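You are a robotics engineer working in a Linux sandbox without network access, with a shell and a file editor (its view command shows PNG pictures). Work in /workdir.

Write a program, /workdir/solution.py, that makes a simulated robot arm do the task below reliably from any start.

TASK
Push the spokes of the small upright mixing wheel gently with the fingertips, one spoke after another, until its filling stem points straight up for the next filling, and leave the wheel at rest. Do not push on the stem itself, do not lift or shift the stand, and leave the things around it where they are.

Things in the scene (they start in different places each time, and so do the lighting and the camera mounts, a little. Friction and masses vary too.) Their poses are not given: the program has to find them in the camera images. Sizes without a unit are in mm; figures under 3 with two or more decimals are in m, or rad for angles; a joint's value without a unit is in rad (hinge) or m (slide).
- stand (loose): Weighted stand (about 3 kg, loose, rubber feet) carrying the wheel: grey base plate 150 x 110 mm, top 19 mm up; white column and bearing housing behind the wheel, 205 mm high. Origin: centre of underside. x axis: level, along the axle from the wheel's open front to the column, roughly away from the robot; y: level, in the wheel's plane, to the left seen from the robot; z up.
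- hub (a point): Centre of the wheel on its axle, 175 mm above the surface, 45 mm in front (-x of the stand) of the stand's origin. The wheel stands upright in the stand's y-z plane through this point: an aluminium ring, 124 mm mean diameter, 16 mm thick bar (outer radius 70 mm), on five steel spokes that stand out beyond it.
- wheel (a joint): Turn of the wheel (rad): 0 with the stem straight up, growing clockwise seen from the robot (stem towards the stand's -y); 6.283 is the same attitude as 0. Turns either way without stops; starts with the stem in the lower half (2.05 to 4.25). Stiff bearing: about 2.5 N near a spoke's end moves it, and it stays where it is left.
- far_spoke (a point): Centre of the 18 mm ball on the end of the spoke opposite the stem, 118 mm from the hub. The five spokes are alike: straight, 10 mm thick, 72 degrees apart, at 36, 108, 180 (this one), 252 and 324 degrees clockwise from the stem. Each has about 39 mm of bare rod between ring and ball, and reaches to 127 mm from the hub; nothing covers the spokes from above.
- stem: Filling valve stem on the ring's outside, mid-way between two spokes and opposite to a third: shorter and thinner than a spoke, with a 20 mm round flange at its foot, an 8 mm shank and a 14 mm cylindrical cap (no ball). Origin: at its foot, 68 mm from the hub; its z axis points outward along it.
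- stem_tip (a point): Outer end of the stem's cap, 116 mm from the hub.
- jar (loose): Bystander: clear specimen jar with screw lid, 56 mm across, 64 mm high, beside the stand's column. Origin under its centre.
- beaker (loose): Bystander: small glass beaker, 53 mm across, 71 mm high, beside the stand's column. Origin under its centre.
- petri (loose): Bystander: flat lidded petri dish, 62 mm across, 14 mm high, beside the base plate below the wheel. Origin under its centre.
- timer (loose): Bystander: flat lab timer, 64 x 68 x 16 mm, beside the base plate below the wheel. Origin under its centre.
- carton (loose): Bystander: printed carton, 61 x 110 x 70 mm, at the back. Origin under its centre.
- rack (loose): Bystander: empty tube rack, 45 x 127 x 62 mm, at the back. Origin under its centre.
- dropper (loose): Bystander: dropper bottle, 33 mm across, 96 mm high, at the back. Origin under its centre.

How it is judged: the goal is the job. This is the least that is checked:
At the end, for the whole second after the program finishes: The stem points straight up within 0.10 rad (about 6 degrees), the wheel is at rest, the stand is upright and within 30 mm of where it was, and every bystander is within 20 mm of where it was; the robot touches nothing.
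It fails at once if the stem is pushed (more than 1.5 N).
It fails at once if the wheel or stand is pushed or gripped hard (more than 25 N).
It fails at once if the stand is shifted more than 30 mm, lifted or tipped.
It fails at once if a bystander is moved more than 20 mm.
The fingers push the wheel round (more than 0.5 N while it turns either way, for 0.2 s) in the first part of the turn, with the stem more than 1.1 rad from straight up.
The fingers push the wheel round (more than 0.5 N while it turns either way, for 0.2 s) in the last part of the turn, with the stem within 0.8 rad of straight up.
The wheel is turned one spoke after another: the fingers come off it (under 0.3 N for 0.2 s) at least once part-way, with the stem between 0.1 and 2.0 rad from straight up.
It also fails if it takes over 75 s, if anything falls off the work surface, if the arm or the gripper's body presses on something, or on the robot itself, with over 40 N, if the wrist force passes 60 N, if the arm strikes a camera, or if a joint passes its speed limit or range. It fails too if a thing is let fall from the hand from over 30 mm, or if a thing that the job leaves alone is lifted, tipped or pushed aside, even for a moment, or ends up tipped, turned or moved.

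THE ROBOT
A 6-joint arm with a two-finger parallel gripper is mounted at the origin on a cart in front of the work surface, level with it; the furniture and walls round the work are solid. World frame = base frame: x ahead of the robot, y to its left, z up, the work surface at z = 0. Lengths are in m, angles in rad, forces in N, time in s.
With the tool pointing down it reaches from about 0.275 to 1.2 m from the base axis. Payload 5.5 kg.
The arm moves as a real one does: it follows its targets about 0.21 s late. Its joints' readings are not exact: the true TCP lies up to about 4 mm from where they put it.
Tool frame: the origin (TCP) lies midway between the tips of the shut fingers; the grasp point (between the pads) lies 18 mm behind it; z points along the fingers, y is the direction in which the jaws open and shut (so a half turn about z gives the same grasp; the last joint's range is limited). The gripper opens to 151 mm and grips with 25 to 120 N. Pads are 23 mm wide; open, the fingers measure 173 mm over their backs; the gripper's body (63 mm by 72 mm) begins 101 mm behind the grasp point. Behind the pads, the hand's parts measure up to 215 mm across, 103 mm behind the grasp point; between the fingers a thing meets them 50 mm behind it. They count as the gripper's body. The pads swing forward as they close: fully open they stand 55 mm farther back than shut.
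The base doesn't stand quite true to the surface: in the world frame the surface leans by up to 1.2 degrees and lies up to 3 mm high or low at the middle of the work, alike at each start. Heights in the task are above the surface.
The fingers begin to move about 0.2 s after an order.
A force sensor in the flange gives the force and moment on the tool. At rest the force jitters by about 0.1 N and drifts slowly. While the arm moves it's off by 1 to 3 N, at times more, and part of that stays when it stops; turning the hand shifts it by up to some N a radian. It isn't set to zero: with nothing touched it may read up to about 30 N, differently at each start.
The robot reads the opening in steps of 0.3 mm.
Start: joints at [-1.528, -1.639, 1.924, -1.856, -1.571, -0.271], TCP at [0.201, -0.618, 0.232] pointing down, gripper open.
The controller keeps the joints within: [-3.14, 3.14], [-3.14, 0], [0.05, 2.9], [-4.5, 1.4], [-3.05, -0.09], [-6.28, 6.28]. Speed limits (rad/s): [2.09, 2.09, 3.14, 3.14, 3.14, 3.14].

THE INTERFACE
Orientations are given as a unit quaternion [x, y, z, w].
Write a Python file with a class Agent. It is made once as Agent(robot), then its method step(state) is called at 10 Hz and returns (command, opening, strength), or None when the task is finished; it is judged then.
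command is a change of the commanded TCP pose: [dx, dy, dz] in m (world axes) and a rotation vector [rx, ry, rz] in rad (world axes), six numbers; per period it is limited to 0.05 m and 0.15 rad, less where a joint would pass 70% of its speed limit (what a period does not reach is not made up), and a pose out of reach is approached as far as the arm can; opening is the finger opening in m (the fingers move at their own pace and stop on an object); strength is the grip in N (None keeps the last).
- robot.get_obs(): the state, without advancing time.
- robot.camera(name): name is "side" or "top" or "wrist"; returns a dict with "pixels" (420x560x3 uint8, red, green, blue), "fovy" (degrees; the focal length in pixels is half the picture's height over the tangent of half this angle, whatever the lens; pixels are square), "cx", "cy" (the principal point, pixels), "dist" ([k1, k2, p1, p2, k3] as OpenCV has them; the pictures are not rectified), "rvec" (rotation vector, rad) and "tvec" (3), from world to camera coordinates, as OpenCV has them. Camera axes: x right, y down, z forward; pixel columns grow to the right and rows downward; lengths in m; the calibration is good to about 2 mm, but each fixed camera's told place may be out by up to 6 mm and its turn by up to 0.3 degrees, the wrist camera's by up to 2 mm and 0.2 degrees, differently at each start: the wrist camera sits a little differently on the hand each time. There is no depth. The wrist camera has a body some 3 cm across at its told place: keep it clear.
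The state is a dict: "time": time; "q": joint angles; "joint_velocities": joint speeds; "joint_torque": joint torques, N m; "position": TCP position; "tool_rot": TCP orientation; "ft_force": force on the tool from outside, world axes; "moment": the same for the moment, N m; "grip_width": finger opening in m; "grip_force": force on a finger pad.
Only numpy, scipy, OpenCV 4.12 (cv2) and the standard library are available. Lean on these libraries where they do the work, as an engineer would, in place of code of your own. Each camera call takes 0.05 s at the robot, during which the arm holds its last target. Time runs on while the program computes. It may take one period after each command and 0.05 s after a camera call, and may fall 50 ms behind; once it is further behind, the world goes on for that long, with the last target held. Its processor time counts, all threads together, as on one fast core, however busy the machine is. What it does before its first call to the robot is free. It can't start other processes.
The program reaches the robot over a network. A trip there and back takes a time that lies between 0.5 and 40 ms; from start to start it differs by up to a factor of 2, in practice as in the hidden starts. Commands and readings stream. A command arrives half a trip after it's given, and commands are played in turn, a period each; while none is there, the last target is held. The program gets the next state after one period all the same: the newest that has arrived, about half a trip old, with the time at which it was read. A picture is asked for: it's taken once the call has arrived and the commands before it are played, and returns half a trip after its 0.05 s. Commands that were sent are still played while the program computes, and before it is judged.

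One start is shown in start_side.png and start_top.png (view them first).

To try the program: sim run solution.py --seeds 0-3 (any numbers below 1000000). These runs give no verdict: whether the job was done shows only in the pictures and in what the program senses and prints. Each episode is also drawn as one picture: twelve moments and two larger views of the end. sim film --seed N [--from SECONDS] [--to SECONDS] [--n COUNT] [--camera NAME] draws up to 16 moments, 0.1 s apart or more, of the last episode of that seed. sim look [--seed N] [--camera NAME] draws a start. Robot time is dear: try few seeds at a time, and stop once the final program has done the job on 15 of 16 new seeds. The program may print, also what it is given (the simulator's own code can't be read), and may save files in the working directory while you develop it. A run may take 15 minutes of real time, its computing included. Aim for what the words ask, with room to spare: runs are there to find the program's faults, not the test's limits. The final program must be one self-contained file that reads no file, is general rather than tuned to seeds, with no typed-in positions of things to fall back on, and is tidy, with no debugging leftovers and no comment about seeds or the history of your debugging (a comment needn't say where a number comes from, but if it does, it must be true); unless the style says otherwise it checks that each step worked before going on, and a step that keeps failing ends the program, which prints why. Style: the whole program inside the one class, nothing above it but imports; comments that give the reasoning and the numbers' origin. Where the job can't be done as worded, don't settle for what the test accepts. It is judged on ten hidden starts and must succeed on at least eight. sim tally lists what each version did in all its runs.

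View /workdir/start_side.png

View /workdir/start_top.png

```bash
cd /workdir; ls -la; sim --help; sim run --help; sim look --help; sim film --help; nproc; python3 -c "import cv2,scipy;print(cv2.__version__,scipy.__version__)"; python3 -c "import matplotlib"
```

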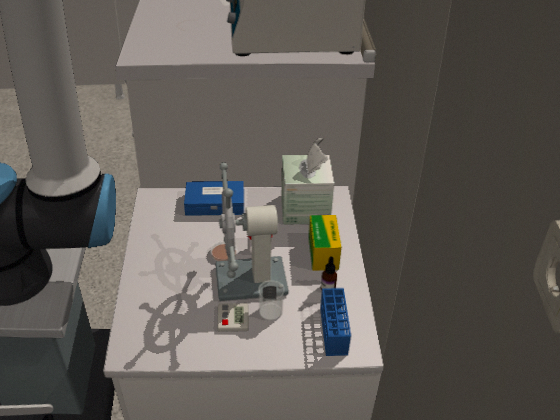

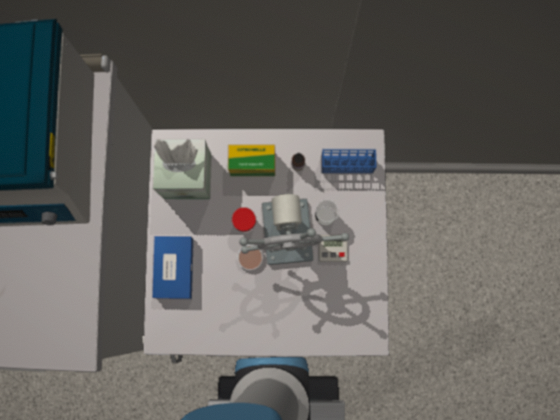

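```text
total 624
drwxr-xr-x  3 agent agent   4096 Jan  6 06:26 .
drwxr-xr-x 23 root  root    4096 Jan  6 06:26 ..
drwxr-xr-x  2 agent agent   4096 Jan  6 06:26 pics
-rw-r--r--  1 agent agent 336262 Jan  1  1970 start_side.png
-rw-r--r--  1 agent agent 286028 Jan  1  1970 start_top.png
usage: sim [-h] {run,look,film,tally} ...

positional arguments:
  {run,look,film,tally}

options:
  -h, --help            show this help message and exit
usage: sim run [-h] [--seeds SEEDS] [--film] program

positional arguments:
  program

options:
  -h, --help     show this help message and exit
  --seeds SEEDS
  --film
usage: sim look [-h] [--seed SEED] [--camera CAMERA]

options:
  -h, --help       show this help message and exit
  --seed SEED
  --camera CAMERA
usage: sim film [-h] [--seed SEED] [--from START] [--to STOP] [--n N]
                [--camera CAMERA]

options:
  -h, --help       show this help message and exit
  --seed SEED
  --from START
  --to STOP
  --n N
  --camera CAMERA
4
4.12.0 1.16.1
Traceback (most recent call last):
  File "<string>", line 1, in <module>
    import matplotlib
ModuleNotFoundError: No module named 'matplotlib'
```

```bash
cd /workdir; mkdir -p dev; cat > dev/p0.py <<'E'
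import numpy as np, cv2, pickle
from scipy.spatial.transform import Rotation as R
class Agent:
    def __init__(s, robot):
        s.r=robot
    def step(s, st):
        np.set_printoptions(precision=4,suppress=True)
        print(st)
        d={}
        for n in ['side','top','wrist']:
            c=s.r.camera(n); d[n]=c
            M=R.from_rotvec(np.array(c['rvec']).ravel()).as_matrix()
            p=-M.T@np.array(c['tvec']).ravel()
            print(n,{k:v for k,v in c.items() if k!='pixels'},'pos',p,'axes',M)
        T=R.from_quat(st['tool_rot']).as_matrix()
        print('cam in tool',T.T@(p-st['position']),T.T@M.T)
        pickle.dump(d,open('/workdir/dev/p0.pkl','wb'))
        cv2.imwrite('/workdir/dev/w0.png',d['wrist']['pixels'][...,::-1])
        return None
E
sim run dev/p0.py --seeds 0; for s in 1 2 3; do sim look --seed $s; done; ls pics dev
```

```text
seed 0: ran (1.51 s)
  peaks (forces smoothed over 0.04 s; joint_speed as a share of its limit): {'wrist_N': 0.04, 'joint_speed': 0.0}
  printed:
    {'time': 0.0, 'q': array([-1.528 , -1.6387,  1.9242, -1.8563, -1.5708, -0.271 ]), 'joint_velocities': array([ 0.0013, -0.0003, -0.0014, -0.0015, -0.0013, -0.0002]), 'joint_torque': array([ -0.4598, -39.291 , -47.4698,  -4.609 ,   0.0115,   0.0142]), 'position': array([ 0.2006, -0.6183,  0.232 ]), 'tool_rot': array([ 0.8089, -0.5879, -0.    , -0.    ]), 'ft_force': array([  4.5861,   8.6145, -14.4165]), 'moment': array([ 0.2883, -0.0157,  0.0834]), 'grip_force': 0.0, 'grip_width': 0.150855}
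    side {'fovy': 35.88785460223417, 'cx': 276.99225457265976, 'cy': 208.52632379963543, 'dist': array([-0.2308,  0.    ,  0.    ,  0.    ,  0.    ]), 'rvec': array([ 2.2508, -0.0813,  0.0097]), 'tvec': array([-0.571 ,  0.1546,  1.424 ])} pos [ 0.5285 -1.0432  1.0051] axes [[ 0.9978 -0.0621 -0.021 ]
     [-0.0554 -0.6279 -0.7763]
     [ 0.035   0.7758 -0.63  ]]
    top {'fovy': 37.21787632775002, 'cx': 277.98068760622857, 'cy': 207.62943581199514, 'dist': array([-0.1789,  0.    ,  0.    ,  0.    ,  0.    ]), 'rvec': array([ 2.1226, -2.1196,  0.1772]), 'tvec': array([-0.0033,  0.6172,  1.3865])} pos [ 0.359  -0.0218  1.4744] axes [[ 0.0026 -0.9999 -0.0132]
     [-0.9838 -0.0002 -0.179 ]
     [ 0.179   0.0134 -0.9838]]
    wrist {'fovy': 54.97866329226411, 'cx': 278.0861404241228, 'cy': 208.9748146898163, 'dist': array([-0.1002,  0.    ,  0.    ,  0.    ,  0.    ]), 'rvec': array([-0.474 ,  2.9987,  0.5514]), 'tvec': array([0.0045, 0.5373, 0.6908])} pos [ 0.2347 -0.7102  0.4545] axes [[-0.9513 -0.3083 -0.0005]
     [-0.2883  0.889   0.3557]
     [-0.1093  0.3385 -0.9346]]
    cam in tool [ 0.0979 -0.004  -0.2225] [[-0.0004 -0.9346 -0.3557]
     [ 1.     -0.0002 -0.0006]
     [ 0.0005 -0.3557  0.9346]]
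1 run
picture: /workdir/pics/look_1.png
picture: /workdir/pics/look_2.png
picture: /workdir/pics/look_3.png
dev:
p0.pkl
p0.py
w0.png

pics:
look_1.png
look_2.png
look_3.png
```

View /workdir/pics/look_1.png

View /workdir/pics/look_2.png

View /workdir/pics/look_3.png

View /workdir/dev/w0.png

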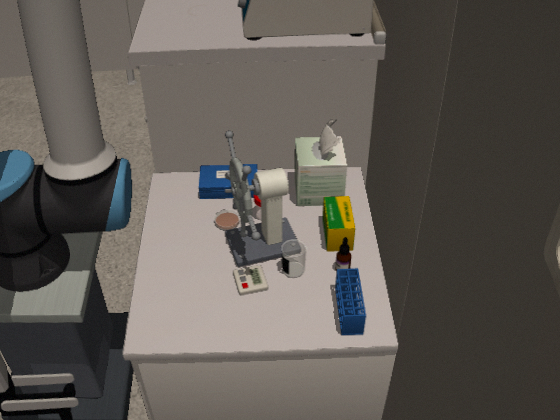

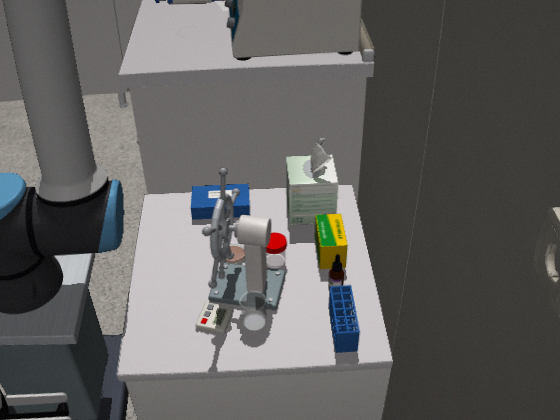

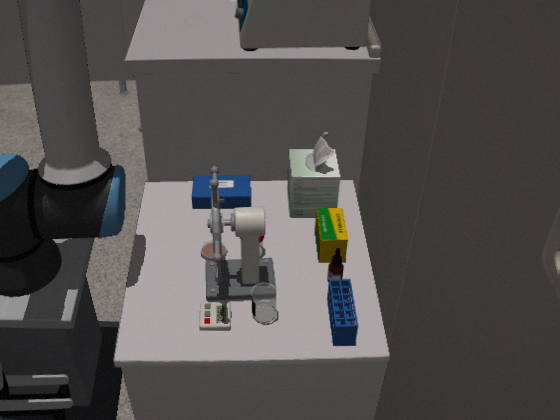

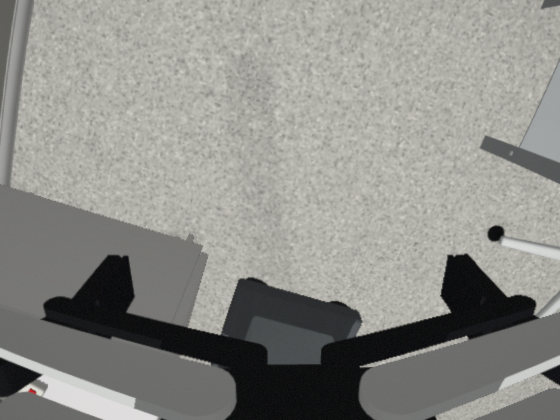

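```bash
cd /workdir/dev; cat > kin.py <<'E'
import numpy as np
from scipy.spatial.transform import Rotation as R
d=[0.1807,0,0,0.17415,0.11985,0.11655];a=[0,-0.6127,-0.57155,0,0,0];al=[np.pi/2,0,0,np.pi/2,-np.pi/2,0]
def fk(q,all=False):
    T=np.diag([-1,-1,1,1.]);o=[]
    for i in range(6):
        c,s,ca,sa=np.cos(q[i]),np.sin(q[i]),np.cos(al[i]),np.sin(al[i])
        T=T@np.array([[c,-s*ca,s*sa,a[i]*c],[s,c*ca,-c*sa,a[i]*s],[0,sa,ca,d[i]],[0,0,0,1]]);o.append(T)
    return o if all else T
if __name__=='__main__':
    np.set_printoptions(precision=4,suppress=True)
    print(fk([-1.528,-1.6387,1.9242,-1.8563,-1.5708,-0.271]),R.from_quat([0.8089,-0.5879,0,0]).as_matrix())
    import pickle,cv2
    D=pickle.load(open('p0.pkl','rb'));c=D['top']
    f=210/np.tan(np.radians(c['fovy']/2));K=np.array([[f,0,c['cx']],[0,f,c['cy']],[0,0,1]])
    M=R.from_rotvec(c['rvec']).as_matrix();p=-M.T@c['tvec']
    for uv,z in [((291,240),.175),((145,353),0),((387,353),0),((383,130),0),((153,130),0),((98,370),0.1)]:
        r=M.T@np.append(cv2.undistortPoints(np.array([[uv]],float),K,c['dist']).ravel(),1);print(uv,p+r*(z-p[2])/r[2])
E
python3 kin.py
cat > p1.py <<'E'
import numpy as np, cv2, pickle, time
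from scipy.spatial.transform import Rotation as R
class Agent:
    def __init__(s, robot):
        s.r=robot; s.g=s.run(); s.op=0.15
    def step(s, st):
        s.st=st
        c=next(s.g,None)
        return None if c is None else (c,s.op,25)
    def go(s,fn,T):
        n=int(T*10)
        for i in range(1,n+1):
            u=i/n; u=u*u*(3-2*u); p,r=fn(u)
            c=np.r_[p-s.p,(r*s.R.inv()).as_rotvec()]; s.p,s.R=p,r
            yield c
        for i in range(6): yield np.zeros(6)
        print(s.st['time'],s.st['position']-s.p,s.st['q'],s.st['ft_force'])
    def line(s,p,r,T):
        p0,r0=s.p,s.R;w=(r*r0.inv()).as_rotvec();p=np.array(p)
        yield from s.go(lambda u:(p0+u*(p-p0),R.from_rotvec(u*w)*r0),T)
    def run(s):
        np.set_printoptions(precision=4,suppress=True)
        s.p=s.st['position'].copy();s.R=R.from_quat(s.st['tool_rot'])
        D={n:s.r.camera(n) for n in['top','side']}
        down=lambda y,t=0:R.from_euler('z',y)*R.from_euler('y',np.pi-t)
        s.op=0.0
        yield from s.line([0.27,-0.2,0.38],down(0.6,0.1),3.5)
        D['w0']=s.r.camera('wrist');D['s0']=s.st;D['side0']=s.r.camera('side')
        yield from s.line([0.33,0,0.37],down(0,0.08),1.8)
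        D['w1']=s.r.camera('wrist');D['s1']=s.st;D['side1']=s.r.camera('side')
        yield from s.line([0.29,0.14,0.38],down(-0.6,0.08),1.8)
        D['w2']=s.r.camera('wrist');D['s2']=s.st
        pickle.dump(D,open('/workdir/dev/d_%d.pkl'%int(time.time()*1000+D['top']['cx']*1000),'wb'))
E
cd ..; sim run dev/p1.py --seeds 0; ls dev
```

```text
[[-0.9512 -0.3087 -0.      0.2008]
 [-0.3087  0.9512 -0.     -0.6187]
 [ 0.     -0.     -1.      0.5145]
 [ 0.      0.      0.      1.    ]] [[ 0.3087 -0.9512  0.    ]
 [-0.9512 -0.3087 -0.    ]
 [ 0.      0.     -1.    ]]
(291, 240) [ 0.5264 -0.0316  0.175 ]
(145, 353) [0.2795 0.3104 0.    ]
(387, 353) [ 0.2823 -0.2572  0.    ]
(383, 130) [ 0.8225 -0.261   0.    ]
(153, 130) [0.8238 0.3102 0.    ]
(98, 370) [0.2448 0.3933 0.1   ]
seed 0: ran (10.69 s)
  peaks (forces smoothed over 0.04 s; joint_speed as a share of its limit): {'wrist_N': 0.6, 'joint_speed': 0.35}
  printed:
    4.2333 [-0. -0. -0.] [-1.3185 -2.2812  2.0405 -1.2959 -1.4768  1.2214] [ 10.1413   2.3754 -14.007 ]
    6.775 [-0. -0.  0.] [-0.6236 -2.3494  2.0957 -1.3821 -1.5241  2.5194] [  9.2206  -1.8161 -13.9577]
    9.3167 [ 0. -0.  0.] [-0.0619 -2.3242  2.0726 -1.3879 -1.6118  3.6782] [  6.2724  -5.0827 -14.0624]
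seed 0 drawn, picture: /workdir/pics/film_2_0.png
1 run
d_1799217286023.pkl
kin.py
p0.pkl
p0.py
p1.py
w0.png
```

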